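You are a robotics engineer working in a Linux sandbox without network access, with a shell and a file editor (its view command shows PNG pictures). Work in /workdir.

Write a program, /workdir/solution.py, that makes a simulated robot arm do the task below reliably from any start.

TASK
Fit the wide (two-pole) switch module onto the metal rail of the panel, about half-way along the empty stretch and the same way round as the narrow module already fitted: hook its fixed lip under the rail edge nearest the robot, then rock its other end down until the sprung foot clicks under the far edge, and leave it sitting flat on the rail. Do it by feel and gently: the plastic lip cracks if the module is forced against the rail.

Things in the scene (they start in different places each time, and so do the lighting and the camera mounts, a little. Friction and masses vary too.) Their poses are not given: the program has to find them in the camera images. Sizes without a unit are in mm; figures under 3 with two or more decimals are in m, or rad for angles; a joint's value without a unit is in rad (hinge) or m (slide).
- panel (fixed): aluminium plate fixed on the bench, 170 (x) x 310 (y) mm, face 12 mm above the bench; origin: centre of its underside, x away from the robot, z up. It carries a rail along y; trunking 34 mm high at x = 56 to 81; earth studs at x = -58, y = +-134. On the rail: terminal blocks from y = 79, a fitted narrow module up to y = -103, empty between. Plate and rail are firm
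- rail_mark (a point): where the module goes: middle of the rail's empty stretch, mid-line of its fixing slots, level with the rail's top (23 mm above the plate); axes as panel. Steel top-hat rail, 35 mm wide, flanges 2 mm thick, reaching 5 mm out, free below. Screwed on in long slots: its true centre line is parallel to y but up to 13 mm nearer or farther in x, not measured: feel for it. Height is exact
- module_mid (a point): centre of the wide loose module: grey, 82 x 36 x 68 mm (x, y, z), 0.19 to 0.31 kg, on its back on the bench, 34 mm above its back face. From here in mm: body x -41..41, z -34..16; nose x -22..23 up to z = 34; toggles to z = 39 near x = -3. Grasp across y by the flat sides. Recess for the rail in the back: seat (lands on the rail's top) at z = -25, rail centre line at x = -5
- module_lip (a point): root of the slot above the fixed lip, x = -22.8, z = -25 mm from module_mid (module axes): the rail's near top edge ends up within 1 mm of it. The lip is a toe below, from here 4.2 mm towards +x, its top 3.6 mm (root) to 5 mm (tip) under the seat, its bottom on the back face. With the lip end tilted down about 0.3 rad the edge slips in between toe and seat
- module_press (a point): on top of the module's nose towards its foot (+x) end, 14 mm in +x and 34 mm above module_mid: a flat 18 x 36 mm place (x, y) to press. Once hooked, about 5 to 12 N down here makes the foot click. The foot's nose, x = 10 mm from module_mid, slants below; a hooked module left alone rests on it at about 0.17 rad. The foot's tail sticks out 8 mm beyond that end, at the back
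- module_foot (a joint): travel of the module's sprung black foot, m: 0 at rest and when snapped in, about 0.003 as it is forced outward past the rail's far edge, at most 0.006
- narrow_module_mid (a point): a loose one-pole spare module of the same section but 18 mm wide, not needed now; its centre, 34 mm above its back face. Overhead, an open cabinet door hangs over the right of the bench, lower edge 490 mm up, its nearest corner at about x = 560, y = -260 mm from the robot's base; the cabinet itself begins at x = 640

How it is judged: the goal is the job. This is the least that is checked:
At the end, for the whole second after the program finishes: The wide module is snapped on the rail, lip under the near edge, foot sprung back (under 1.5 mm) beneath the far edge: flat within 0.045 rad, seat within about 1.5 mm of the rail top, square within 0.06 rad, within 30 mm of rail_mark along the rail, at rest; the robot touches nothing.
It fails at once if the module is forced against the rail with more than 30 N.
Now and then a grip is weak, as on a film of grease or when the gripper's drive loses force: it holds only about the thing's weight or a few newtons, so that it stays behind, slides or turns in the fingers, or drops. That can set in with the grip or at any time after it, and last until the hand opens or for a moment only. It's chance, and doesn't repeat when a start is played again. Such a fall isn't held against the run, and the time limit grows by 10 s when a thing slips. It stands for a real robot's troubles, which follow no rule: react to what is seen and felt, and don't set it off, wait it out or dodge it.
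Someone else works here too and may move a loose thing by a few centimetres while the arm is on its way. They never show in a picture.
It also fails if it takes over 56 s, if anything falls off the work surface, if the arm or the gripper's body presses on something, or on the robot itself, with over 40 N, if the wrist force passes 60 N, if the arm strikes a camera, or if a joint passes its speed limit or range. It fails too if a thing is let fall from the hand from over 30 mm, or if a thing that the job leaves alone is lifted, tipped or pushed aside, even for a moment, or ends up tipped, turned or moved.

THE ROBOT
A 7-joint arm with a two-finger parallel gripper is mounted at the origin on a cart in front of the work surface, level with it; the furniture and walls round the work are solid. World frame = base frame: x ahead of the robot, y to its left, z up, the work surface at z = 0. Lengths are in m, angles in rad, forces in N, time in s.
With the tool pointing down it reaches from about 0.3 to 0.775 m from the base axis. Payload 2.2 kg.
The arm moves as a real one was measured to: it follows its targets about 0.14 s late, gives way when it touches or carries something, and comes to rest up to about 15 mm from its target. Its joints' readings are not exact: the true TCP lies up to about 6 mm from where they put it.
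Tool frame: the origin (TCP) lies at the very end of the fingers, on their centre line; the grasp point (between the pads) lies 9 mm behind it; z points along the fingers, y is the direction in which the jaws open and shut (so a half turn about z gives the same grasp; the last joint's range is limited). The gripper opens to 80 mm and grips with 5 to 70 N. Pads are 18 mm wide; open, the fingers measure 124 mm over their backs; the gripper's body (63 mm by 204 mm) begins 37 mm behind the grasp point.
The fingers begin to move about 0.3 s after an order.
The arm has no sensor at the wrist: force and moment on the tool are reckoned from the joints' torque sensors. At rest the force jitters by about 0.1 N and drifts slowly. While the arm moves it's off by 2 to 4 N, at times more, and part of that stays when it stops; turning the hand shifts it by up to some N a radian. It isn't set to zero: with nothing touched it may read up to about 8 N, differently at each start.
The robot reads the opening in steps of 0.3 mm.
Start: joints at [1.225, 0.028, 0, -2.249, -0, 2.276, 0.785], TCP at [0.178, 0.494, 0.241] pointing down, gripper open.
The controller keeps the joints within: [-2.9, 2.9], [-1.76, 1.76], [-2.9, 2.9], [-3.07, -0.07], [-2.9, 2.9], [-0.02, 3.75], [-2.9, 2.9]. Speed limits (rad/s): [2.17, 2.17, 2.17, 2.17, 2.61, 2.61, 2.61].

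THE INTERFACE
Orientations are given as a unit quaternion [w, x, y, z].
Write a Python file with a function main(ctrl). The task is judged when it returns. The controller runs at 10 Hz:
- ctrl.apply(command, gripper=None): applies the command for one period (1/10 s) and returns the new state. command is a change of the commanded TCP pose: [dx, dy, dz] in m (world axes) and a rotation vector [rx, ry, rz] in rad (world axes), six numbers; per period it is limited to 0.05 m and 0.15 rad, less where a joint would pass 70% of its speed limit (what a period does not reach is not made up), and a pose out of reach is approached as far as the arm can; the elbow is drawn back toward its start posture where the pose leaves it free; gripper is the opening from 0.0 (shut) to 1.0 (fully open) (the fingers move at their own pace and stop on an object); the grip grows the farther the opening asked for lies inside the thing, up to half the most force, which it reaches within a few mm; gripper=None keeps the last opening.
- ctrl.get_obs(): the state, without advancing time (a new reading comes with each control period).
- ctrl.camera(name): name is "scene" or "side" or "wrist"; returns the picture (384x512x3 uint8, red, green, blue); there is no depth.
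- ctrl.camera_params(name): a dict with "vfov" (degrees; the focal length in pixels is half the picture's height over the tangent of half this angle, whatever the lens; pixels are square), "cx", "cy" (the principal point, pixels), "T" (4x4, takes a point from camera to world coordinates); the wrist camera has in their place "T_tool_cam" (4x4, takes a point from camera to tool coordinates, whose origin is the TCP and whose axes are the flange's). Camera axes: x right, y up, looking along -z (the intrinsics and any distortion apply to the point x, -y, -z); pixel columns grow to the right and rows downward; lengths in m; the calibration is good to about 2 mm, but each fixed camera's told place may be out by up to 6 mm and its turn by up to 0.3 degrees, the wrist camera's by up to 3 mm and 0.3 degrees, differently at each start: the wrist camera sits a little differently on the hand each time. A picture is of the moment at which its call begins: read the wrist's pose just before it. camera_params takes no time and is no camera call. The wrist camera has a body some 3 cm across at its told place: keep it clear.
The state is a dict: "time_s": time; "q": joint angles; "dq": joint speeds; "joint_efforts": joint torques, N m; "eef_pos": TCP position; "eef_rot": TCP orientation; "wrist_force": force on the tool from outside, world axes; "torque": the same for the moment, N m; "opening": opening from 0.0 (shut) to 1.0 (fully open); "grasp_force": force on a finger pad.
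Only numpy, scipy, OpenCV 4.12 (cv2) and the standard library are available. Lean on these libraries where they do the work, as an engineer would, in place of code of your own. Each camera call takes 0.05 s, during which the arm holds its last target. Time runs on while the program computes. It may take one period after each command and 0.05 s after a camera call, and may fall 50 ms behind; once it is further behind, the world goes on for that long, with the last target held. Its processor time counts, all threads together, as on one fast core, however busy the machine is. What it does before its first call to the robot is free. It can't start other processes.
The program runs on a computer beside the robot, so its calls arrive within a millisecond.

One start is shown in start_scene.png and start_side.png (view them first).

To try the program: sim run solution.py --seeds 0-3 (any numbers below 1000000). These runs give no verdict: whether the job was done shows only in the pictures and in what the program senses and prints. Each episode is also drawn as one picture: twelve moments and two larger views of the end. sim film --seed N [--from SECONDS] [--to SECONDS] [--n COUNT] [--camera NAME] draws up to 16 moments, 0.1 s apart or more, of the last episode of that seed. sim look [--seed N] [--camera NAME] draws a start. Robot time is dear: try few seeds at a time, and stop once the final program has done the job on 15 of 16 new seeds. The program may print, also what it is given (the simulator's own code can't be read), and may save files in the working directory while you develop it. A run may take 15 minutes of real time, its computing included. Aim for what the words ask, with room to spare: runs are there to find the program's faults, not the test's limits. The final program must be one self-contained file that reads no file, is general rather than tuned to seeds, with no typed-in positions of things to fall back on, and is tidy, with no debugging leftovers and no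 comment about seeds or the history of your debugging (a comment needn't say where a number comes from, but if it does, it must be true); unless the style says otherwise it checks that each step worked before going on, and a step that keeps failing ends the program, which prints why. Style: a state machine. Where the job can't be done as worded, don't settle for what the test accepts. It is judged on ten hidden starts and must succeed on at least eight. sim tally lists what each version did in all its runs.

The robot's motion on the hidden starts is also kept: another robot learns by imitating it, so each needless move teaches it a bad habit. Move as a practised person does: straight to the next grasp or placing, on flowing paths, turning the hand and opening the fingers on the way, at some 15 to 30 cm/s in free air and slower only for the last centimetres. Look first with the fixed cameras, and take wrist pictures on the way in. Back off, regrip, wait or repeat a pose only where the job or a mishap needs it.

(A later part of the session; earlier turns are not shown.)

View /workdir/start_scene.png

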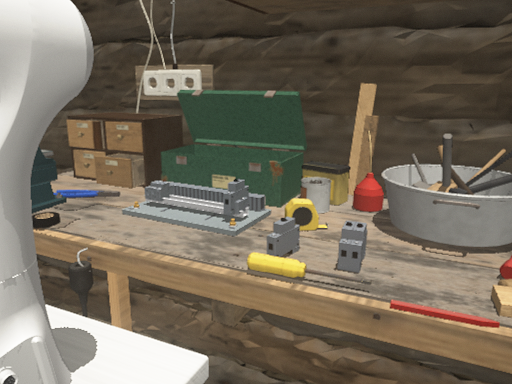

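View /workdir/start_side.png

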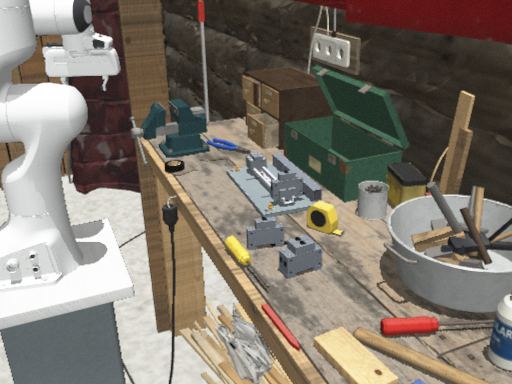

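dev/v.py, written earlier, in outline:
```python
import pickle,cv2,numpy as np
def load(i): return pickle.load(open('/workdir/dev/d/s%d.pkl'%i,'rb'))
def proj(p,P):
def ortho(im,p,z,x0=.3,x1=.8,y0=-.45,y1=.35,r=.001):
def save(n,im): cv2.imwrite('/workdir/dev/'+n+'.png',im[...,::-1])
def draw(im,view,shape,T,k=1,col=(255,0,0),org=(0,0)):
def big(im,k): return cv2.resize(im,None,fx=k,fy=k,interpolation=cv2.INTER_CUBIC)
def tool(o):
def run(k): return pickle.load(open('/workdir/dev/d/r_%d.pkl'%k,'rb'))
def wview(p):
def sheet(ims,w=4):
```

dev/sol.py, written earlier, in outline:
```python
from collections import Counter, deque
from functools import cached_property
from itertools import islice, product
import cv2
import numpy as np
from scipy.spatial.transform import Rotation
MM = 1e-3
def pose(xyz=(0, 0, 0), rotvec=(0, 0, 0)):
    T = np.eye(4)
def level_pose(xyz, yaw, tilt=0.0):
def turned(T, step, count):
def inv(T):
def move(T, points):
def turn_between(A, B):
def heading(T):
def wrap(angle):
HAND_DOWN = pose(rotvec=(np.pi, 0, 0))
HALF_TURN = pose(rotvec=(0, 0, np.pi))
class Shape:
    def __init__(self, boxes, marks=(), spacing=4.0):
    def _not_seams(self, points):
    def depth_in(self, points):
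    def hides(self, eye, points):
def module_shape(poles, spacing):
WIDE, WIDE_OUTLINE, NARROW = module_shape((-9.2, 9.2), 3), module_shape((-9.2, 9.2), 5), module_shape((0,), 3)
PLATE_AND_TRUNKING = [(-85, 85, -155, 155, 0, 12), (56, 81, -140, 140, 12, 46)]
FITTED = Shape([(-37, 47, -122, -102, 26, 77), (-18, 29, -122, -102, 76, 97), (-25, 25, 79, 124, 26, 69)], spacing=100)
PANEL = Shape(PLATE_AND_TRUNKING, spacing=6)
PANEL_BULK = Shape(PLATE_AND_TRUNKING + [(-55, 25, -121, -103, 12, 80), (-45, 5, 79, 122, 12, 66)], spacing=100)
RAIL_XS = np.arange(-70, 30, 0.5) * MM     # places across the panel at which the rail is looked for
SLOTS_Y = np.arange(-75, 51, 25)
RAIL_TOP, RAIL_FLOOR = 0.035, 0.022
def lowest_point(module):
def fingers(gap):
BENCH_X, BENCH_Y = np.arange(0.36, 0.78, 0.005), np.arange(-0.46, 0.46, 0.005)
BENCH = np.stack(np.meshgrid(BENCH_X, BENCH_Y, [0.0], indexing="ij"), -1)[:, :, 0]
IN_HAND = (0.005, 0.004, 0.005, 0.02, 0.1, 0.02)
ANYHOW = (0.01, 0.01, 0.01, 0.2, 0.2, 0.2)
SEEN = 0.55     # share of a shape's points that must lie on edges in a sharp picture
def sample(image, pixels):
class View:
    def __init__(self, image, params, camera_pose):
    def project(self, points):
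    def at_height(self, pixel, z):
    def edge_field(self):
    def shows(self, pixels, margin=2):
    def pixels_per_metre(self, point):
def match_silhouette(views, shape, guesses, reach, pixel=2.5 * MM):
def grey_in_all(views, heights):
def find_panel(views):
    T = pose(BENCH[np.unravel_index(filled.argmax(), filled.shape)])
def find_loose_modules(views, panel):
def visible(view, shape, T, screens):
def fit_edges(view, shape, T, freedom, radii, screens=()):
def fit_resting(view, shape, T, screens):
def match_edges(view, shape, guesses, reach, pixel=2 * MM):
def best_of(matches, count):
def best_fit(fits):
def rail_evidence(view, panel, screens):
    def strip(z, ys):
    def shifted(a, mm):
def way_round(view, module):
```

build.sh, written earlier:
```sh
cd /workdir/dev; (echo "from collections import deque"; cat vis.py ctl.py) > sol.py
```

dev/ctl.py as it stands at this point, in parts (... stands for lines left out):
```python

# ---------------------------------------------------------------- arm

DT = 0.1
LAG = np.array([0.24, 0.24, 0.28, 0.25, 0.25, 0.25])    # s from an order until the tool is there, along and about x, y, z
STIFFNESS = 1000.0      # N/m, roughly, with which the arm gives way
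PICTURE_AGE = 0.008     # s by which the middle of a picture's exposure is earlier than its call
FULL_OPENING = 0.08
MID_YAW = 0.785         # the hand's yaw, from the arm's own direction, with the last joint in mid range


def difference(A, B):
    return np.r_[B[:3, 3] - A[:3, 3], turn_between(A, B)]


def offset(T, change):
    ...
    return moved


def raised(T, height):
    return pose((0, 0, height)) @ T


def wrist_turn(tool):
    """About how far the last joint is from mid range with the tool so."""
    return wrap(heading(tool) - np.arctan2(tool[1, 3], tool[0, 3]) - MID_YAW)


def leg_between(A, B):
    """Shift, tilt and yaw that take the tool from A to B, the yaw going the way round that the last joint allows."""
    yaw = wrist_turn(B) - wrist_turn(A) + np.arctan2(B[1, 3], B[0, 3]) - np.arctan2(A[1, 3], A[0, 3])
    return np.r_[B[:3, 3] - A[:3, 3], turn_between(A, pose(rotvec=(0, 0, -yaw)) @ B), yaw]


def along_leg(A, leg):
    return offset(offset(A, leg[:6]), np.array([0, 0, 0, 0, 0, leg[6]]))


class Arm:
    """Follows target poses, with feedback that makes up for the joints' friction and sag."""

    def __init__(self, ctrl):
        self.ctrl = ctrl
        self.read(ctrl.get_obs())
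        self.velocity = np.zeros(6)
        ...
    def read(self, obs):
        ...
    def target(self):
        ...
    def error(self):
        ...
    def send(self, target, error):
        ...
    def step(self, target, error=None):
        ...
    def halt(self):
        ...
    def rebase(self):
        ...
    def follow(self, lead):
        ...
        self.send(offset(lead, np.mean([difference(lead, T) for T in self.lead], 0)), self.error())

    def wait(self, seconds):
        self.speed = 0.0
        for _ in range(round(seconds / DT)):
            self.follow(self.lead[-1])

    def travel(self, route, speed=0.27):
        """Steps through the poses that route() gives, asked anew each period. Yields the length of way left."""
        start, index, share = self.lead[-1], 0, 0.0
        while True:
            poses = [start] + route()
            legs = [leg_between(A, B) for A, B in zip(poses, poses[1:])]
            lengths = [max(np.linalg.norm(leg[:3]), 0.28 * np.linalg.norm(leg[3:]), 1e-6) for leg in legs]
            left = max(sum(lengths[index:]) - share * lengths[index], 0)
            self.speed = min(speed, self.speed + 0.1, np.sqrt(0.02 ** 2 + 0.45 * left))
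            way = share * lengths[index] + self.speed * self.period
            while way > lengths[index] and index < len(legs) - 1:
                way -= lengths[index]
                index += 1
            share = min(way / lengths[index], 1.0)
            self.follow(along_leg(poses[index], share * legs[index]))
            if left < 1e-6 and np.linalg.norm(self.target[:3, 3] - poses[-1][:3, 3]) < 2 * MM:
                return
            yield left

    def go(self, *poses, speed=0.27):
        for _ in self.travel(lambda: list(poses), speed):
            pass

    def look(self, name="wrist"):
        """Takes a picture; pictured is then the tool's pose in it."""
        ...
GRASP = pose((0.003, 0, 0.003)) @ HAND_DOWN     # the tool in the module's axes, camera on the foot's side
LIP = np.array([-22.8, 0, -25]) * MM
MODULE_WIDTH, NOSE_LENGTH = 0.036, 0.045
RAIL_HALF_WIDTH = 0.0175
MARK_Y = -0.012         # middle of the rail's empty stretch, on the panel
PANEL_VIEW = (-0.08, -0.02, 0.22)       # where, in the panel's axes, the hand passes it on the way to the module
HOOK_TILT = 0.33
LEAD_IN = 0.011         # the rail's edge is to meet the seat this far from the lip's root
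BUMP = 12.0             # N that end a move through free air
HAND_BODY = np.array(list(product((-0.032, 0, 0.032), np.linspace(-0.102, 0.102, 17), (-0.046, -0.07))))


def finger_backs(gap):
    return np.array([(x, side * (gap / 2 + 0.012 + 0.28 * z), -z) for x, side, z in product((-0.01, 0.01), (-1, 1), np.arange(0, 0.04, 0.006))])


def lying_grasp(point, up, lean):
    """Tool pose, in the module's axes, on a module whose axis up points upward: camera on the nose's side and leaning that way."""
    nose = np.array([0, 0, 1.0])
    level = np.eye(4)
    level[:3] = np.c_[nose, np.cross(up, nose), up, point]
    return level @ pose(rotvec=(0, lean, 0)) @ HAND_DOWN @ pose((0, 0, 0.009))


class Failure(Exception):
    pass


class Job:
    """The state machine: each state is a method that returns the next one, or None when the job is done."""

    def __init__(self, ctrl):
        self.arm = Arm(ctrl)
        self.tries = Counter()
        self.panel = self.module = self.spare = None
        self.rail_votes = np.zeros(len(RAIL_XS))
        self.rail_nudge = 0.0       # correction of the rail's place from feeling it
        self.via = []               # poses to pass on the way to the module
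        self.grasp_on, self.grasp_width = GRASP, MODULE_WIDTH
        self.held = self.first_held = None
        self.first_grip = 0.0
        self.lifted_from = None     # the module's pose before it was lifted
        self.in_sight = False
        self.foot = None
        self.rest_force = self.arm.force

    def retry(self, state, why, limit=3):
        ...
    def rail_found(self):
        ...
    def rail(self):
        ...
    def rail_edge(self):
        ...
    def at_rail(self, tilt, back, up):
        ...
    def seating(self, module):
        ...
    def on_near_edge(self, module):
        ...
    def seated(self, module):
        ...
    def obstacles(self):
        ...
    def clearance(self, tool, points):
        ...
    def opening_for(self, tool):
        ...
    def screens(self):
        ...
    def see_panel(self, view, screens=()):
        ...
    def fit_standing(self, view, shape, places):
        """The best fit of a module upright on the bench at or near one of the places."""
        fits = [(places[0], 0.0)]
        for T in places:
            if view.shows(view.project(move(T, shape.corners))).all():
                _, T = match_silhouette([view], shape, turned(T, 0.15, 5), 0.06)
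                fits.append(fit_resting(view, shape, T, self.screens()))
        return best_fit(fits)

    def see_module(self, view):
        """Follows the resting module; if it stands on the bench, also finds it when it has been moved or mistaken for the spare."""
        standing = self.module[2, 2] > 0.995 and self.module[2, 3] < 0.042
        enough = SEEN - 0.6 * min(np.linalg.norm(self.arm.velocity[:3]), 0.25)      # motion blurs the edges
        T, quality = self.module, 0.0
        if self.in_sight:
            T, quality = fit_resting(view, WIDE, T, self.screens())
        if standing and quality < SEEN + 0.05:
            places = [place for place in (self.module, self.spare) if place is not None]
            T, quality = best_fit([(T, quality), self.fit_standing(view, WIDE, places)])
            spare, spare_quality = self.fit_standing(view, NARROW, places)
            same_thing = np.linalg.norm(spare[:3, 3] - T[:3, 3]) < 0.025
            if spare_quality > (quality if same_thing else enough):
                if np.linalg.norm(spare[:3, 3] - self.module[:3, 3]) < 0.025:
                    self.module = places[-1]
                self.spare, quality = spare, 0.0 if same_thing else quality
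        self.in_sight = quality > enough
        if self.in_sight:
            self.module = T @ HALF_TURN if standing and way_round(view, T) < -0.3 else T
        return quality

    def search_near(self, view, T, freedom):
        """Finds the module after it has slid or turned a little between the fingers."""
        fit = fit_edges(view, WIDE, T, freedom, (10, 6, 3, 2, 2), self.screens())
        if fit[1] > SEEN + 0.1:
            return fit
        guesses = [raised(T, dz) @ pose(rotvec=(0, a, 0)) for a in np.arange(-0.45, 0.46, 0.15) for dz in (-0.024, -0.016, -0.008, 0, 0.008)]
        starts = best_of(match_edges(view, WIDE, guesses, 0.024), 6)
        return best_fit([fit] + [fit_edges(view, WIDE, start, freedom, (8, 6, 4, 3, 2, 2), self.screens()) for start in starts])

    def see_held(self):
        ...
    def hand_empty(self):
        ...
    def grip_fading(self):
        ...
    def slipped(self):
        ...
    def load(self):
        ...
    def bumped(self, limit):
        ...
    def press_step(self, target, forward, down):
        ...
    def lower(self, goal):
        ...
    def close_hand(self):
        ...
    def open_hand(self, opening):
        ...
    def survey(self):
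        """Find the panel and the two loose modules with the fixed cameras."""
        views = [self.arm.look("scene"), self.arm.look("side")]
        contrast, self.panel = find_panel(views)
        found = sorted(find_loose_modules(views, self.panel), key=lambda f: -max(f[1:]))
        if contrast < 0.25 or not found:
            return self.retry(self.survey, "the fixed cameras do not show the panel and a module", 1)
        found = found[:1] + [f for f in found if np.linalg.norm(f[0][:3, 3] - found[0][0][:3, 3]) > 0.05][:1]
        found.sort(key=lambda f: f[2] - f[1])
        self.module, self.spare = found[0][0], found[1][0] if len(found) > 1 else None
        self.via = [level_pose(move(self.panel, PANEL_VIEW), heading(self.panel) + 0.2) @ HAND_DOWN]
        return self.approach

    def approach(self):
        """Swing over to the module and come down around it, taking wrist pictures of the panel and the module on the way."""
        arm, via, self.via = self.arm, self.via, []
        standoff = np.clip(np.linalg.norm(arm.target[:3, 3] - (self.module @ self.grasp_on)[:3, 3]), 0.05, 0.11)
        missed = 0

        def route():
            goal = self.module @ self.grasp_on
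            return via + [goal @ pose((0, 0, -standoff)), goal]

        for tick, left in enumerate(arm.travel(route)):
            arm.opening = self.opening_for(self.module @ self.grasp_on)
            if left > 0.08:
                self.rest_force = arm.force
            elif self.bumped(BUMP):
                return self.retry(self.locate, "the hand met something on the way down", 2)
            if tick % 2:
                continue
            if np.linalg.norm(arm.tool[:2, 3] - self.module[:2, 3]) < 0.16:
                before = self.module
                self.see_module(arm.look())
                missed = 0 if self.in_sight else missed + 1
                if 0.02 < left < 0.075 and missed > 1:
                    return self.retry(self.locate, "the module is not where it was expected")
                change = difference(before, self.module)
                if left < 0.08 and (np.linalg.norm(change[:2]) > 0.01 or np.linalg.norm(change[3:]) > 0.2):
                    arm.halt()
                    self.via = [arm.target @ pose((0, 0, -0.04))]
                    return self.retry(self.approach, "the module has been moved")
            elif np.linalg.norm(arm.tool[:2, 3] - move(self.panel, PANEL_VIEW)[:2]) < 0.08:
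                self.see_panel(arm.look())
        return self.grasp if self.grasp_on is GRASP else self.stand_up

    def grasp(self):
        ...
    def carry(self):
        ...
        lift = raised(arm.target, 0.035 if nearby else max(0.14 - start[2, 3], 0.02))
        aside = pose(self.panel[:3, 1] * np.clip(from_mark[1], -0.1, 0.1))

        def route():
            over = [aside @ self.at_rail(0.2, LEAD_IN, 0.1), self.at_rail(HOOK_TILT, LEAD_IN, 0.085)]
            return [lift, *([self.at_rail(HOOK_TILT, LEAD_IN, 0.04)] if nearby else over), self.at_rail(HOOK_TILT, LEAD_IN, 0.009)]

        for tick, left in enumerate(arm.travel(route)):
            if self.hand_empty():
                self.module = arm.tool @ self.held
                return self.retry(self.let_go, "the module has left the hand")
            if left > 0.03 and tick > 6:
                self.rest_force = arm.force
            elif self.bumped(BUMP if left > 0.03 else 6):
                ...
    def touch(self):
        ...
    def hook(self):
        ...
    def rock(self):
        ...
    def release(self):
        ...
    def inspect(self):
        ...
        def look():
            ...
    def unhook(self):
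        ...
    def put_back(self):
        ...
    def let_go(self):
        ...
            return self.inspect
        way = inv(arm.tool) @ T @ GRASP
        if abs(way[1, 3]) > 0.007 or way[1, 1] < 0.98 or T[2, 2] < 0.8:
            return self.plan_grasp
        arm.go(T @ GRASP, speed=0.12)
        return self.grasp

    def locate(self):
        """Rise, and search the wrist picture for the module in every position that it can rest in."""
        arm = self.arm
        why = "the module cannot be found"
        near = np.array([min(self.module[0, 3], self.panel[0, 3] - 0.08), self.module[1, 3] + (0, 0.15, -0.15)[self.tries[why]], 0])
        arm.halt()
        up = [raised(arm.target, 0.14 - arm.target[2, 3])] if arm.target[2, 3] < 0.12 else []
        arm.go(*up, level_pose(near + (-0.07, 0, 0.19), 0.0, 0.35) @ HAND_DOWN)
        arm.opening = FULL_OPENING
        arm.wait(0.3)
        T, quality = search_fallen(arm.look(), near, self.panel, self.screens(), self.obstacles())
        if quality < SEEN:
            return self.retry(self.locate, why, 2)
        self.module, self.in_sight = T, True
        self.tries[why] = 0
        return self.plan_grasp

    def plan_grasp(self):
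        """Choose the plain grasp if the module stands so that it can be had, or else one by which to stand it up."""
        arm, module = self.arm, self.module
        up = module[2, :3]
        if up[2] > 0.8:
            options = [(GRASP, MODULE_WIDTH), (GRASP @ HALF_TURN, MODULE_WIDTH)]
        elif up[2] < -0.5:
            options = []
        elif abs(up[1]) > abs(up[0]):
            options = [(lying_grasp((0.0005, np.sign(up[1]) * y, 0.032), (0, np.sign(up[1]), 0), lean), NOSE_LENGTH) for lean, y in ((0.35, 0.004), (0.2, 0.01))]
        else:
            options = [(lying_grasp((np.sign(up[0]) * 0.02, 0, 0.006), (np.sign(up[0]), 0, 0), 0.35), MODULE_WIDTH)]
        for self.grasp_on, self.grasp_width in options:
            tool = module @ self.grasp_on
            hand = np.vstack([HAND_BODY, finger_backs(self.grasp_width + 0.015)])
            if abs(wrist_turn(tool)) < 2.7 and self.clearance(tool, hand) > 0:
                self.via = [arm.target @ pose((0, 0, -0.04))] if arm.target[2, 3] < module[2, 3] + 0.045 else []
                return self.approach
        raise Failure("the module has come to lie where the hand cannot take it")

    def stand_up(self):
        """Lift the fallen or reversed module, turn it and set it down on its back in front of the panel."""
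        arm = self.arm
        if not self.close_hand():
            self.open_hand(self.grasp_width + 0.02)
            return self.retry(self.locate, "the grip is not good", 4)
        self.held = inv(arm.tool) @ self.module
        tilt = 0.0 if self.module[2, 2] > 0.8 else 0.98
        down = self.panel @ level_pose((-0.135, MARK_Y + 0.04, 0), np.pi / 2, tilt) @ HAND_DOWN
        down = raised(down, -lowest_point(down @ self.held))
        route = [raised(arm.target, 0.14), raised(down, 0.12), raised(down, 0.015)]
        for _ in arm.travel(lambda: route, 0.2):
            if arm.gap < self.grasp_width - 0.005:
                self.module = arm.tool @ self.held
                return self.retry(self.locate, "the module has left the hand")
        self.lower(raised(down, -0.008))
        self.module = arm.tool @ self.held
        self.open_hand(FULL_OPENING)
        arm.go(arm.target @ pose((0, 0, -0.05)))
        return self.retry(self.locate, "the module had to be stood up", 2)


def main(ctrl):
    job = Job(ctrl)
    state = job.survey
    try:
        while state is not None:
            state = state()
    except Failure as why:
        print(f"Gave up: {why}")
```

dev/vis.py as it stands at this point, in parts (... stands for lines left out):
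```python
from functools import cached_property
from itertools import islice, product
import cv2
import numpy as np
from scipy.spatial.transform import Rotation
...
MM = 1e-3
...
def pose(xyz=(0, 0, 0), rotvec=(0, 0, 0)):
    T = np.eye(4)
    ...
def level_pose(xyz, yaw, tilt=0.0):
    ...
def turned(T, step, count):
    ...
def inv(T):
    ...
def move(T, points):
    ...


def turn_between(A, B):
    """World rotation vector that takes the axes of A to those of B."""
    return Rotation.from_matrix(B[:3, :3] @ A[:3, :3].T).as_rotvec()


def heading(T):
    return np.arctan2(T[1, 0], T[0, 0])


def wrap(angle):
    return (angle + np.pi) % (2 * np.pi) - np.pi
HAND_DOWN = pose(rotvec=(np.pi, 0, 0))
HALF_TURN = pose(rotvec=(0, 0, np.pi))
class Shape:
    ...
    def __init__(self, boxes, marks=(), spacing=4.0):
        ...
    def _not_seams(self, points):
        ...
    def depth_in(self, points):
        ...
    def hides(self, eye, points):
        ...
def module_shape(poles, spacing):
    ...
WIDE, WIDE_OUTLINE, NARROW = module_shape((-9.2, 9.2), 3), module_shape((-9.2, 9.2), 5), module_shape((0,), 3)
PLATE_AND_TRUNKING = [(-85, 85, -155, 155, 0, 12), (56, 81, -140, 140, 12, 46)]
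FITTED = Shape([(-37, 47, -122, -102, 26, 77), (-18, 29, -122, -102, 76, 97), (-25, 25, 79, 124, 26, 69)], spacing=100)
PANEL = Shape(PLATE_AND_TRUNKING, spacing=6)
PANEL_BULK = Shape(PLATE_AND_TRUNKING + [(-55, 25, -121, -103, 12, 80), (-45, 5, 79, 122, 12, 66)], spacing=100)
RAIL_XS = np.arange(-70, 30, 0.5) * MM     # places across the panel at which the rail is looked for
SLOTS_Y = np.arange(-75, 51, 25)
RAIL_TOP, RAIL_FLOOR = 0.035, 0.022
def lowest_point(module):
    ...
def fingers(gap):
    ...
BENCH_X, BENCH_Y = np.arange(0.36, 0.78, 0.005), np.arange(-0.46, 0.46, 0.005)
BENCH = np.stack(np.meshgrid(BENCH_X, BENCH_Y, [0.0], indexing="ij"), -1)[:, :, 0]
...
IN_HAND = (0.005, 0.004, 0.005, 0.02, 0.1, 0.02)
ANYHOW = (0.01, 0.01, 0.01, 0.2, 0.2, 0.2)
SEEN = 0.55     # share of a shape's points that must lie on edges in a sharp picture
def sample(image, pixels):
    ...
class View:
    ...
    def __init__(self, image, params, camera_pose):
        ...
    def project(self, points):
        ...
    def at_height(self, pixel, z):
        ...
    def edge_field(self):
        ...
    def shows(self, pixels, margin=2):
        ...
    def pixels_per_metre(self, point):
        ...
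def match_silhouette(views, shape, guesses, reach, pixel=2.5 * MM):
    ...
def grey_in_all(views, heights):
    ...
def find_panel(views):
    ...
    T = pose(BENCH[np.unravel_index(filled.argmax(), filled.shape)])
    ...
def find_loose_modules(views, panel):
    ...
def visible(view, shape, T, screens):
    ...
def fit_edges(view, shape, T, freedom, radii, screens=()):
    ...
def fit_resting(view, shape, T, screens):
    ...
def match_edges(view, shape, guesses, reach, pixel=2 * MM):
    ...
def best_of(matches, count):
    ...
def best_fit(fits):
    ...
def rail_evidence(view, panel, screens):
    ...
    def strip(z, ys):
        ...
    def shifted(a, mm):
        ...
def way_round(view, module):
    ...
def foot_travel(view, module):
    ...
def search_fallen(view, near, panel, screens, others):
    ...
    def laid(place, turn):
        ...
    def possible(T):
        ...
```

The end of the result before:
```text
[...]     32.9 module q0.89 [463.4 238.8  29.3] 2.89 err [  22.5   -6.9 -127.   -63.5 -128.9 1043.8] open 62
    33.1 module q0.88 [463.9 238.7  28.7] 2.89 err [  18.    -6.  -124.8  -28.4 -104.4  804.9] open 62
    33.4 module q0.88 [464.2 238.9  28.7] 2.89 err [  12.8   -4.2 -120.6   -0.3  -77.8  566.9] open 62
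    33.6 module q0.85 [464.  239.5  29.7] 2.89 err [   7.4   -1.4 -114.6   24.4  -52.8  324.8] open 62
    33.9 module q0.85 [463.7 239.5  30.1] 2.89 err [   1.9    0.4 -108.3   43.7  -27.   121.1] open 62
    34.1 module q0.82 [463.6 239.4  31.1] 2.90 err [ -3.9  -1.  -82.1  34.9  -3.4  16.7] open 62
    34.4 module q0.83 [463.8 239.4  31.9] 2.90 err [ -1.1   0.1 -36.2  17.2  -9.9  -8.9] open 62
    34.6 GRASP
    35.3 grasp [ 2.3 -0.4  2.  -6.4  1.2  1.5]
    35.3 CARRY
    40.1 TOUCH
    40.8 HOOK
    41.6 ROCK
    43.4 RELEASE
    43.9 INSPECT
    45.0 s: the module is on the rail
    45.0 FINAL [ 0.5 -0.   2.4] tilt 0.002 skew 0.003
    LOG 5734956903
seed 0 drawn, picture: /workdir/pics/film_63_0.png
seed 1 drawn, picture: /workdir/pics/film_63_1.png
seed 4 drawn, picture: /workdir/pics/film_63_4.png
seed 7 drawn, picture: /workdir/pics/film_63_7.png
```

```bash
cd /workdir/dev; grep "^seed 1" o5.txt; grep -B4 -A7 "gives way" o5.txt | cut -c1-110; python3 - <<'E'
from v import *
np.set_printoptions(precision=2)
log,pics=run(6240605003)
for i,(o,c,g,st) in enumerate(log):
    if o['time_s']>14 and i%3==0: print('%.1f'%o['time_s'],st,o['q'],o['eef_pos'],c*100,np.round(o['wrist_force']))
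E
```

```text
seed 1: stopped at 33.91 s: the force at the wrist passed 60 N (33.91 s, 4.77 s of it while the program computed)
seed 1 drawn, picture: /workdir/pics/film_63_1.png
    5.2 held True  grip 34.9 foot 0.0
    5.2 grasp [ -2.    0.6   1.5 -13.6  -9.2  -4.3]
    5.2 CARRY
    5.3 held True [ 0.1 -0.  -0.2 10.5  0.6  1.6] grip 22.2 foot 0.0
    5.3 s: the grip gives way as the module is lifted
    5.3 PUT_BACK
    5.3 LET_GO
    5.5   press [116.2 311.   27.4] tilt -0.005 skew 0.136 F [0.3 1.2 0.1]
    5.6   press [115.7 311.1  28. ] tilt -0.007 skew 0.134 F [0.  1.  1.5]
    5.7   press [115.4 311.2  28.4] tilt -0.007 skew 0.133 F [0.1 1.1 1.6]
    5.8   press [115.  311.7  28.7] tilt -0.008 skew 0.131 F [-0.6  0.8 -0.7]
    6.3 GRASP
--
    41.5 held True [ 6.9 -0.2  1.8 15.4 50.4 -5. ] grip 34.9 foot 0.0
    41.5 grasp [ 5.1  0.2  1.5 16.1 44.4 -6.7]
    41.5 CARRY
    41.7 held True [ -0.1   0.1  -0.1 -12.8   0.5   6.2] grip 25.7 foot 0.0
    41.7 s: the grip gives way as the module is lifted
    41.7 PUT_BACK
    41.7 LET_GO
    41.9   press [-78.6  -2.1  25.3] tilt -0.006 skew 1.984 F [ 0.1 -0.4 -1.8]
    42.0   press [-78.1  -2.   25. ] tilt -0.007 skew 1.984 F [-0.5 -0.1 -1.2]
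    42.1   press [-77.8  -2.3  24.9] tilt -0.007 skew 1.983 F [-0.8  0.2 -1.2]
    42.2   press [-77.3  -2.   24.4] tilt -0.008 skew 1.983 F [-0.8 -0.   0.9]
    42.9 GRASP
--
    5.2 held True  grip 34.9 foot 0.0
    5.2 grasp [ -1.6  -0.4   1.  -12.5 -11.   -2.6]
    5.2 CARRY
    5.3 held True [-0.  -0.  -0.1  9.6  2.  -0.1] grip 10.9 foot 0.0
    5.3 s: the grip gives way as the module is lifted
    5.3 PUT_BACK
    5.3 LET_GO
    5.5   press [ 56.6 357.   26.5] tilt -0.006 skew 0.036 F [-0.9  0.5  1.2]
    5.6   press [ 56.  356.9  27.2] tilt -0.007 skew 0.038 F [-1.2  0.5  1.7]
    5.7   press [ 55.6 357.1  27.6] tilt -0.008 skew 0.040 F [-0.7  0.2  1.5]
    5.8   press [ 55.1 357.6  27.9] tilt -0.009 skew 0.042 F [-1.1  0.   1. ]
    6.3 GRASP
--
    7.2 held True [-0.  -0.   0.  -1.   0.2  1. ] grip 35.0 foot 0.0
    7.3 FAULT
    7.4 held True [-0.  -0.   0.  -0.8 -0.   1.2] grip 35.0 foot 0.2
    7.7 held True [-0.2  0.5  8.5 -2.8 -4.6 -3.5] grip 0.0 foot 0.0
    7.7 s: the grip gives way as the module is lifted
    7.7 PUT_BACK
    8.0 LET_GO
    9.0 LOCATE
    10.5 located [ 482.2 -165.5   15.1] [  0. 100.  -0.] -0.47
    10.5 PLAN_GRASP
    10.5 APPROACH
    12.8 module q0.84 [ 482.3 -165.4   14.9] -0.47 err [   71.8   -66.   -175.1   563.1   345.6 -1984.8] open 
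14.3 approach [-0.18  0.53  0.08 -2.09  0.53  2.5   1.8 ] [ 0.56 -0.02  0.05] [-0.02  0.44 -1.4  -0.02 -0.23  0.12] [-10.   5.   1.]
14.6 stand_up [-0.19  0.61  0.11 -2.08  0.54  2.57  1.8 ] [ 0.56 -0.01  0.02] [-0.01 -0.01 -0.13  0.11 -0.32  0.21] [-8.  5. -1.]
14.9 stand_up [-0.22  0.62  0.14 -2.07  0.54  2.58  1.8 ] [ 0.57 -0.01  0.01] [-0.06  0.02 -0.09 -0.18 -0.11  0.5 ] [-9.  5.  0.]
15.2 stand_up [-0.23  0.62  0.15 -2.07  0.54  2.59  1.8 ] [ 0.57 -0.01  0.01] [-0.08 -0.04 -0.05 -0.29  0.02  0.29] [-10.   4.   2.]
15.5 stand_up [-0.23  0.62  0.15 -2.07  0.53  2.59  1.79] [ 0.57 -0.01  0.01] [-0.08 -0.03  1.21 -0.28  0.04  0.22] [-9.  4. -2.]
15.8 stand_up [-0.24  0.56  0.16 -2.08  0.5   2.54  1.82] [ 0.57 -0.01  0.04] [-0.29  0.03  2.46  0.04  0.59 -0.41] [-9.  5. -5.]
16.1 stand_up [-0.25  0.38  0.16 -2.12  0.45  2.41  1.89] [ 0.57 -0.01  0.12] [-0.3   0.15  0.97 -1.31  0.25  2.29] [-8.  3. -2.]
16.4 stand_up [-0.24  0.3   0.16 -2.15  0.36  2.35  1.9 ] [ 0.55 -0.01  0.15] [ 0.01  0.65  0.1  -2.42 -0.33  6.52] [-9.  2. -1.]
16.7 stand_up [-0.19  0.3   0.16 -2.15  0.24  2.35  1.87] [0.55 0.01 0.15] [-0.17  0.43  0.28 -2.43 -1.2   7.29] [-10.   4.  -2.]
17.0 stand_up [-0.15  0.27  0.16 -2.16  0.13  2.35  1.79] [0.55 0.03 0.16] [-0.34  0.48  0.07 -2.38 -1.42  6.68] [-9.  2. -2.]
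17.3 stand_up [-0.1   0.23  0.17 -2.21  0.03  2.39  1.71] [0.54 0.04 0.16] [-0.19  0.55  0.03 -2.01 -2.18  6.71] [-9.  2. -4.]
17.6 stand_up [-0.06  0.2   0.17 -2.27 -0.06  2.47  1.62] [0.53 0.06 0.16] [-0.21  0.45  0.12 -1.63 -2.19  6.63] [-10.   2.  -4.]
17.9 stand_up [-0.02  0.16  0.17 -2.34 -0.14  2.56  1.52] [0.53 0.07 0.16] [-0.24  0.53  0.06 -1.19 -2.41  6.65] [-9. -0. -3.]
18.2 stand_up [ 0.    0.12  0.17 -2.41 -0.21  2.68  1.41] [0.52 0.09 0.16] [-0.21  0.48  0.07 -0.7  -2.55  6.62] [-10.  -3.  -3.]
18.5 stand_up [ 0.02  0.09  0.17 -2.48 -0.24  2.81  1.27] [0.51 0.1  0.17] [-0.21  0.49  0.07 -0.2  -2.61  6.62] [-9. -2. -4.]
18.8 stand_up [ 0.04  0.07  0.17 -2.55 -0.23  2.95  1.08] [0.51 0.12 0.17] [-0.22  0.52  0.06  0.57 -2.48  6.41] [-7. -3. -4.]
19.1 stand_up [ 0.06  0.07  0.2  -2.61  0.12  3.08  0.63] [0.5  0.13 0.17] [-0.24  0.61  0.08  0.72 -2.55  6.77] [-6. -5. -5.]
19.4 stand_up [ 0.06  0.06  0.3  -2.61  0.64  3.11  0.08] [0.49 0.14 0.17] [-0.21  0.69  0.06  1.65 -3.02  8.8 ] [-5. -5. -6.]
19.7 stand_up [ 0.06  0.06  0.37 -2.57  1.1   3.09 -0.46] [0.48 0.15 0.17] [-0.2   0.96  0.06  3.12 -2.91 10.35] [-6. -5. -6.]
20.0 stand_up [ 0.03  0.06  0.39 -2.51  1.47  2.96 -0.99] [0.48 0.17 0.17] [-0.24  0.8   0.15  2.73 -2.79  6.78] [-4. -5. -6.]
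20.3 stand_up [ 0.03  0.05  0.35 -2.5   1.54  2.77 -1.24] [0.48 0.19 0.18] [-0.3   0.47  0.1   2.48 -1.23  6.67] [-2. -5. -8.]
20.6 stand_up [ 0.03  0.04  0.3  -2.5   1.52  2.58 -1.39] [0.47 0.21 0.18] [-0.29  0.57 -0.02  2.04 -0.7   6.98] [-1. -7. -7.]
20.9 stand_up [ 0.03  0.05  0.25 -2.49  1.42  2.39 -1.48] [0.46 0.22 0.19] [-0.11  0.56 -0.16  2.32 -0.22  6.84] [ 0. -4. -7.]
21.2 stand_up [ 0.03  0.11  0.23 -2.43  1.35  2.27 -1.57] [0.45 0.23 0.18] [-0.02  0.23 -1.37  0.87  0.12  2.47] [ 2. -4. -7.]
21.5 stand_up [ 0.03  0.26  0.22 -2.38  1.34  2.25 -1.68] [0.45 0.24 0.14] [ 0.02  0.03 -1.27  0.11 -0.06 -0.25] [ 3. -3. -8.]
21.8 stand_up [ 0.03  0.37  0.22 -2.34  1.37  2.27 -1.75] [0.45 0.24 0.1 ] [ 0.04  0.02 -0.62 -0.03 -0.05 -0.06] [ 2. -2. -7.]
22.1 stand_up [ 0.03  0.41  0.22 -2.32  1.38  2.29 -1.78] [0.45 0.24 0.08] [-0.05  0.02 -0.37 -0.01 -0.   -0.  ] [ 2. -3. -8.]
22.4 stand_up [ 0.03  0.44  0.22 -2.31  1.39  2.3  -1.81] [0.45 0.24 0.07] [-0.01  0.02 -0.46  0.03  0.04  0.01] [ 2. -3. -8.]
22.7 stand_up [ 0.03  0.47  0.23 -2.3   1.4   2.31 -1.82] [0.45 0.24 0.06] [-0.04 -0.04  0.64  0.02 -0.05 -0.04] [ 2. -2. -7.]
23.0 stand_up [ 0.03  0.47  0.23 -2.3   1.4   2.31 -1.82] [0.46 0.24 0.06] [-0.05  0.07  0.02 -1.44  0.95 -3.85] [ 1. -2. -5.]
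23.3 stand_up [ 0.02  0.47  0.25 -2.3   1.45  2.35 -1.82] [0.46 0.24 0.06] [  0.01  -0.19   0.14  -3.81   2.61 -13.22] [ 1. -3. -5.]
23.6 stand_up [ 0.02  0.45  0.27 -2.32  1.53  2.41 -1.81] [0.46 0.24 0.06] [ 0.01 -1.03  0.91  0.33 -0.32  0.58] [ 1. -2. -6.]
23.9 stand_up [-0.03  0.37  0.25 -2.37  1.47  2.37 -1.78] [0.47 0.21 0.09] [-0.17 -0.32  0.23 -0.06  0.11  0.08] [ 2. -4. -6.]
24.2 locate [-0.04  0.32  0.24 -2.4   1.45  2.35 -1.76] [0.46 0.2  0.1 ] [ 0.01  0.09  1.14 -0.19  0.01 -0.77] [ 0. -3. -6.]
24.5 locate [-0.03  0.23  0.25 -2.44  1.47  2.37 -1.66] [0.46 0.2  0.13] [-0.48  0.15  0.82 -2.24  0.55 -7.93] [ 2. -4. -6.]
24.8 locate [ 0.06  0.09  0.29 -2.54  1.7   2.58 -1.56] [0.45 0.21 0.15] [-0.51  0.05  0.25 -2.55  1.75 -9.25] [-1. -4. -5.]
25.1 locate [ 0.17  0.02  0.33 -2.57  1.94  2.85 -1.44] [0.43 0.21 0.16] [-0.2   0.19  0.24 -2.21  2.44 -9.16] [-2. -4. -4.]
25.4 locate [ 0.27  0.01  0.37 -2.53  2.09  3.12 -1.25] [0.41 0.21 0.17] [-0.25  0.37  0.26 -1.93  3.14 -9.12] [-5. -5. -4.]
25.7 locate [ 0.13  0.05  0.63 -2.47  2.14  3.38 -1.03] [0.4  0.23 0.18] [-0.12 -0.05 -0.03 -1.17  3.64 -8.69] [-6. -3. -3.]
26.0 locate [ 0.04  0.17  0.74 -2.33  2.26  3.59 -0.98] [0.4  0.22 0.18] [-0.39  0.29  0.21 -0.62  2.2  -5.35] [-7. -4. -3.]
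26.3 locate [ 0.09  0.24  0.69 -2.24  2.38  3.72 -0.95] [0.39 0.23 0.18] [-0.27  0.09  0.26 -0.46  0.94 -2.84] [-7. -2. -3.]
26.6 locate [ 0.47  0.24  0.29 -2.17  2.57  3.73 -1.06] [0.39 0.23 0.18] [ 0.   -0.01  0.35 -0.08  0.04 -0.41] [-8. -2. -3.]
29.2 approach [ 0.72  0.22  0.02 -2.14  2.69  3.74 -1.18] [0.39 0.24 0.19] [-0.06 -0.18 -0.34 -0.49  0.72  4.41] [-7. -1. -3.]
29.5 approach [ 0.67  0.22  0.03 -2.14  2.75  3.72 -1.44] [0.39 0.23 0.19] [ 0.29  0.06 -0.13 -0.33  0.46 11.61] [-7. -2. -1.]
29.9 approach [ 0.35  0.22  0.28 -2.14  2.86  3.68 -1.97] [0.4  0.23 0.18] [ 0.27  0.04 -0.18 -0.94  0.11 11.24] [-6. -4. -2.]
30.3 approach [ 0.03  0.25  0.57 -2.12  2.86  3.68 -2.35] [0.4  0.23 0.18] [ 0.28  0.05 -0.53 -2.29  1.38 12.75] [-3. -3. -2.]
30.7 approach [-0.04  0.37  0.62 -2.05  2.87  3.72 -2.79] [0.41 0.23 0.16] [ 0.26 -0.04 -0.05 -1.25  0.62 11.22] [-0. -2. -1.]
31.0 approach [-0.25  0.5   0.9  -2.08  2.61  3.74 -2.88] [0.4  0.23 0.14] [ 0.77 -0.15  0.54 -1.42  0.96 13.1 ] [ 1. -3. -1.]
31.4 approach [-0.4   0.65  1.12 -2.2   2.25  3.74 -2.89] [0.38 0.23 0.11] [ 1.32 -0.04  0.98 -1.35 -0.59 11.65] [ 2. -0.  0.]
31.8 approach [-0.41  0.73  1.16 -2.31  1.92  3.74 -2.89] [0.38 0.23 0.08] [ 0.68 -0.2   0.17 -2.7  -0.2  13.18] [ 3.  2. -1.]
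32.2 approach [-0.25  0.74  1.03 -2.35  1.79  3.75 -2.63] [0.36 0.23 0.04] [  0.2   -0.02  -0.24  -3.1   -1.37 -13.58] [1. 3. 0.]
32.5 approach [ 0.18  0.64  0.66 -2.24  2.    3.75 -2.34] [0.36 0.22 0.04] [  0.17  -0.01  -0.47  -1.97  -0.01 -13.86] [0. 1. 1.]
32.9 approach [ 0.61  0.64  0.18 -2.04  2.5   3.74 -2.39] [0.37 0.22 0.04] [  0.17  -0.    -0.75  -0.88   0.72 -13.95] [ 1. -1.  1.]
33.2 grasp [ 0.79  0.72 -0.1  -1.94  2.86  3.74 -2.44] [0.36 0.21 0.02] [  0.18   0.05  -0.83  -0.66   0.35 -13.98] [-1. -2.  2.]
33.7 let_go [ 0.74  0.78 -0.06 -1.91  2.89  3.76 -2.06] [ 0.35  0.21 -0.01] [ -0.41   0.11  -0.91  -0.33  -0.4  -13.99] [-14.   1.  28.]
```

```bash
cd /workdir/dev; python3 - <<'E'
from v import *
import glob
n=0
for f in sorted(glob.glob('d/r_*.pkl')):
    log,_=pickle.load(open(f,'rb')); g=np.array([x[0]['grasp_force'] for x in log]); c=np.array([x[2] if x[2] is not None else 1 for x in log]); t=[x[0]['time_s'] for x in log]
    for i in range(1,len(g)):
        if g[i]>30 and g[i-1]<10: n+=1; t0=t[i]
        if g[i-1]>33 and g[i]<33 and (c[max(i-9,0):i]==0)[-5:].all(): print(f,'%.1f after %.1f'%(t[i],t[i]-t0),np.round(g[i-1:i+6],1))
print(n,'grips')
E
```

```text
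d/r_57349569.pkl 5.3 after 0.2 [34.9 30.9 30.8 35.  35.  35.  35. ]
d/r_5734956902.pkl 8.6 after 3.5 [34.9 28.1 27.5 27.5 27.5  0.   0. ]
d/r_5734956903.pkl 5.3 after 0.2 [34.9 10.9  9.7  9.7  9.7  0.   0. ]
d/r_6240605003.pkl 33.7 after 0.2 [38.3 18.8 54.7 67.9]
d/r_6345895600.pkl 5.5 after 0.1 [34.9 24.2 23.5 23.5 23.5  0.   0. ]
d/r_64754151.pkl 7.7 after 2.8 [35.  30.4 30.2 30.2 30.2 30.2 30.2]
d/r_6521792602.pkl 12.0 after 0.2 [35.  11.1  5.7  5.7  5.7  5.7  5.7]
d/r_6521792603.pkl 5.3 after 0.2 [34.9 22.2 20.2 20.2 20.2  0.   0. ]
d/r_6521792603.pkl 41.7 after 0.2 [34.9 25.7 23.3 23.3 23.3  0.   0. ]
56 grips
```

```bash
cd /workdir/dev; python3 - <<'E'
s=open('ctl.py').read()
# guard
s=s.replace('''            if left < 1e-6 and''','''            error = self.error()
            if np.linalg.norm(error[:3]) > 0.05 or np.linalg.norm(error[3:]) > 0.4:
                raise Failure("the arm cannot follow its path")
            if left < 1e-6 and''')
s=s.replace('''class Failure(Exception):
    pass


''','')
s=s.replace('''class Arm:''','''class Failure(Exception):
    """Ends the program; its text says why."""


class Arm:''')
s=s.replace('''def wrist_turn(tool):
    """About how far the last joint is from mid range with the tool so."""
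    return wrap(heading(tool) - np.arctan2(tool[1, 3], tool[0, 3]) - MID_YAW)
''','''def bearing(T):
    return np.arctan2(T[1, 3], T[0, 3])


def wrist_turn(tool):
    """About how far the last joint is from mid range with the tool so."""
    return wrap(heading(tool) - bearing(tool) - MID_YAW)


def within_wrist_range(tool):
    """The last joint has its limits, and a hand that points too far away from the base would straighten the wrist."""
    outward = tool[:2, 2] @ (np.cos(bearing(tool)), np.sin(bearing(tool)))
    return abs(wrist_turn(tool)) < 2.6 and outward < max(1.8 * np.linalg.norm(tool[:2, 3]) - 0.62, 0.12)


def pointing_down(tool, height):
    return level_pose((*tool[:2, 3], height), heading(tool)) @ HAND_DOWN
''')
s=s.replace("np.arctan2(B[1, 3], B[0, 3]) - np.arctan2(A[1, 3], A[0, 3])","bearing(B) - bearing(A)")
a=s.index("    def see_module(self"); b=s.index("    def search_near")
s=s[:a]+'''    def see_module(self, view):
        """Follows the resting module; if it stands on the bench, also finds it when it has been moved or mistaken for the spare."""
        enough = SEEN - 0.6 * min(np.linalg.norm(self.arm.velocity[:3]), 0.25)      # motion blurs the edges
        standing = self.module[2, 2] > 0.995 and lowest_point(self.module) < 0.007
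        T, quality = fit_resting(view, WIDE, self.module, self.screens()) if self.in_sight else (self.module, 0.0)
        if standing:
            places = [] if self.spare is None else [self.spare]
            if quality < SEEN + 0.05:
                places.append(self.module)
                T, quality = best_fit([(T, quality), self.fit_standing(view, WIDE, places)])
            spare, spare_quality = self.fit_standing(view, NARROW, places)
            if distance(spare, T) < 0.025 and spare_quality < quality + 0.08:
                spare_quality = 0.0
            if spare_quality > enough:
                if distance(spare, T) < 0.025:
                    quality = 0.0
                if distance(spare, self.module) < 0.025:
                    self.module = places[0]
                self.spare = spare
        self.in_sight = quality > enough
        if self.in_sight:
            from_above = standing and view.eye[2] > 0.22
            self.module = T @ HALF_TURN if from_above and way_round(view, T) < -0.3 else T
        return quality

'''+s[b:]
s=s.replace("fits = [(places[0], 0.0)]","fits = [(np.eye(4), 0.0)]")
s=s.replace('''                self.module = arm.tool @ self.held
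                return self.retry(self.let_go, "the module has left the hand")''','''                self.module = arm.tool @ self.held
                return self.retry(self.locate, "the module has left the hand")''')
s=s.replace("enumerate(arm.travel(route)):\n            if self.hand_empty","enumerate(arm.travel(route, 0.1 if nearby else SPEED)):\n            if self.hand_empty")
s=s.replace("speed=0.27","speed=SPEED").replace("FULL_OPENING = 0.08\n","FULL_OPENING = 0.08\nSPEED = 0.27            # m/s in free air\n")
a=s.index("    def locate(self"); b=s.index("def main(ctrl)")
s=s[:a]+'''    def locate(self):
        """Rise, and search the wrist picture for the module in every position that it can rest in."""
        arm = self.arm
        why = "the module cannot be found"
        near = np.array([min(self.module[0, 3], self.panel[0, 3] - 0.08), self.module[1, 3] + (0, 0.15, -0.3)[self.tries[why]], 0])
        self.module = pose(near)
        arm.halt()
        arm.opening = max(arm.opening, MODULE_WIDTH + 0.026)
        up = [pointing_down(arm.target, 0.15)] if arm.target[2, 3] < 0.13 else []
        arm.go(*up, level_pose(near + (-0.03, 0, 0.2), 0.0, 0.15) @ HAND_DOWN)
        arm.wait(0.3)
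        T, quality = search_fallen(arm.look(), near, self.panel, self.screens(), self.obstacles())
        if quality < SEEN:
            return self.retry(self.locate, why, 2)
        self.module, self.in_sight = T, True
        self.tries[why] = 0
        return self.plan_grasp

    def plan_grasp(self):
        """Choose the plain grasp if the module stands so that it can be had, or else one by which to stand it up."""
        arm, module = self.arm, self.module
        if module[2, 2] > 0.8:
            options = [(GRASP, MODULE_WIDTH, 0.0), (GRASP @ HALF_TURN, MODULE_WIDTH, 0.0)]
        else:
            options = sorted(lying_grasps(module[2, :3]), key=lambda o: abs(o[2]) + 0.2 * abs(wrist_turn(module @ o[0]) - MID_YAW))
        for self.grasp_on, self.grasp_width, self.standing_tilt in options:
            tool = module @ self.grasp_on
            if within_wrist_range(tool) and self.clearance(tool, np.vstack([HAND_BODY, finger_backs(self.grasp_width + 0.015)])) > 0:
                self.via = [arm.target @ pose((0, 0, -0.04))] if arm.target[2, 3] < module[2, 3] + 0.045 else []
                if tool[2, 2] > -0.99 and abs(wrist_turn(tool) - wrist_turn(arm.target)) > 0.5:
                    self.via.append(pointing_down(tool, tool[2, 3] + 0.15))
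                return self.approach
        raise Failure("the module has come to lie where the hand cannot take it")

    def stand_up(self):
        """Lift the fallen or reversed module and set it down on its back in front of the panel.
        The hand yaws only while it points down and then tilts sideways, which keeps the wrist from straightening."""
        arm, tilt = self.arm, self.standing_tilt
        if not self.close_hand():
            self.open_hand(self.grasp_width + 0.02)
            return self.retry(self.locate, "the grip is not good", 4)
        self.held = inv(arm.tool) @ self.module
        place = self.panel @ pose((-0.135, MARK_Y, 0))
        down = level_pose(place[:3, 3], bearing(place) + np.pi / 2 + 0.1 * tilt, tilt) @ HAND_DOWN
        down = raised(down, -lowest_point(down @ self.held))
        over = pointing_down(down, 0.16)
        for route, speed in (([raised(arm.target, 0.05), pointing_down(arm.target, 0.16), over], SPEED),
                             ([raised(down, 0.05), raised(down, 0.012)], 0.15)):
            for _ in arm.travel(route.copy, speed):
                if arm.gap < self.grasp_width - 0.004:
                    self.module = arm.tool @ self.held
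                    return self.retry(self.locate, "the module has left the hand")
        self.lower(raised(down, -0.01))
        self.open_hand(FULL_OPENING)
        set_down = arm.tool @ self.held
        self.module, self.in_sight = level_pose((*set_down[:2, 3], 0.034), heading(set_down)), False
        arm.go(raised(arm.target, 0.02) @ pose((0, 0, -0.04)), over, speed=0.15)
        return self.retry(self.plan_grasp, "the module had to be stood up", 2)


'''+s[b:]
a=s.index("def lying_grasp"); b=s.index("class Job")
s=s[:a]+'''def lying_grasps(up):
    """Ways to take a module that lies on a side or an end, given the upward direction in its axes: (tool pose in its axes,
    width between the fingers, tilt of the hand at which the module is near enough upright to settle on its back)."""
    if up[2] < -0.5:
        return []
    on_side = abs(up[1]) > abs(up[0])
    up = np.sign(up) * ((0, 1, 0) if on_side else (1, 0, 0))
    nose = np.array([0, 0, 1.0])
    grasps = []
    for lean, rise, camera_sides in ((0.35, 0.004, (1, -1)), (0.1, 0.009, (1,))):
        frame = np.eye(4)
        frame[:3] = np.c_[nose, np.cross(up, nose), up, rise * up + 0.032 * nose if on_side else 0.022 * up + 0.004 * nose]
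        tool = frame @ pose(rotvec=(0, lean, 0)) @ HAND_DOWN @ pose((0, 0, 0.009))
        for side in camera_sides:
            grasps.append((tool if side > 0 else tool @ HALF_TURN, NOSE_LENGTH if on_side else MODULE_WIDTH, side * (1.32 - lean)))
    return grasps


'''+s[b:]
s=s.replace("self.grasp_on, self.grasp_width = GRASP, MODULE_WIDTH\n        self.held","self.grasp_on, self.grasp_width, self.standing_tilt = GRASP, MODULE_WIDTH, 0.0\n        self.held")
s=s.replace("if np.linalg.norm(f[0][:3, 3] - found[0][0][:3, 3]) > 0.05","if distance(f[0], found[0][0]) > 0.05")
s=s.replace("np.linalg.norm(arm.target[:3, 3] - (self.module @ self.grasp_on)[:3, 3])","distance(arm.target, self.module @ self.grasp_on)")
s=s.replace("np.linalg.norm(self.target[:3, 3] - poses[-1][:3, 3]) <","distance(self.target, poses[-1]) <")
open('ctl.py','w').write(s)
s=open('vis.py').read()
s=s.replace('''def heading(T)''','''def distance(A, B):
    return np.linalg.norm(A[:3, 3] - B[:3, 3])


def heading(T)''')
open('vis.py','w').write(s)
E
sh build.sh; cat > t12.py <<'E'
from v import *
from sol import *
import json
K=json.load(open('K.json'))
for s,k in K.items():
    if int(s)<20: continue
    log,pics=run(k); vs=[wview(p) for p in pics[:2]]; c,P=find_panel(vs)
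    F=sorted(find_loose_modules(vs,P),key=lambda f:-max(f[1:])); F=F[:1]+[f for f in F if distance(f[0],F[0][0])>.05][:1]; F.sort(key=lambda f:f[2]-f[1])
    out=[]
    for p in pics[2:]:
        if not 2.9<p[1]['time_s']<4.5: continue
        v=wview(p); sc=[(fingers(p[1]['opening']*.08),tool(p[1]))]; r=[]
        for f in F:
            if not v.shows(v.project(move(f[0],WIDE.corners))).all(): r.append('  --  '); continue
            q=[fit_resting(v,sh,match_silhouette([v],sh,turned(f[0],.15,5),.06)[1],sc) for sh in (WIDE,NARROW)]
            r.append('%2d/%2d%s'%(q[0][1]*100,q[1][1]*100,' ' if distance(q[0][0],q[1][0])<.025 else '*'))
        out.append(''.join(r))
    print(s,'%.2f %.2f'%(F[0][1]-F[0][2],F[1][1]-F[1][2]),'| '.join(out))
E
OMP_NUM_THREADS=1 python3 t12.py
```

```text
20 0.07 -0.28 79/68 41/84 | 78/64 33/73 | 81/64   --  | 10/24   --  
21 0.04 -0.13 76/44 48/85 | 75/49 37/86 | 84/58 31/76 | 79/58   --  
22 -0.01 -0.10 79/68   --  | 79/67   --  | 87/55   --  | 82/60   --  | 78/60   --  
23 0.07 -0.18 79/51   --  | 88/56   --  | 83/66   --  | 81/59   --  |   --    --  
24 0.04 -0.03 82/70 37/87 | 79/66 26/81 | 40/39   --  | 34/21   --  
25 0.01 -0.03 78/31 36/84 | 80/29 42/81 | 88/33 16/81 | 76/54 13/71 | 79/17   --  
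26 -0.01 -0.11 50/34   --  | 44/24   --  | 55/36   --  | 77/53 26/56 | 65/25   --  |   --    --  
27 0.06 -0.20 80/59   --  | 81/20   --  | 91/55 32/75 | 80/61 34/73 | 14/15   --  
28 0.07 -0.18 82/32   --  | 85/20   --  | 85/75   --  | 79/60   --  | 20/11   --  
29 -0.00 -0.15 45/25   --  | 64/27   --  | 71/21   --  | 69/27   --  | 60/36   --  
30 0.08 -0.25 55/32 30/52 | 46/25 19/47 | 76/41   --  | 28/31   --  
31 0.08 -0.08 81/22   --  | 83/30   --  | 86/29   --  | 78/51   --  |   --    --  
32 0.04 -0.13 46/42 32/46 | 41/28 20/60 | 51/42 19/48 | 73/59   --  | 23/28   --  
33 0.03 -0.23 53/26   --  | 72/51   --  | 83/52   --  | 71/51   --  |   --    --
```

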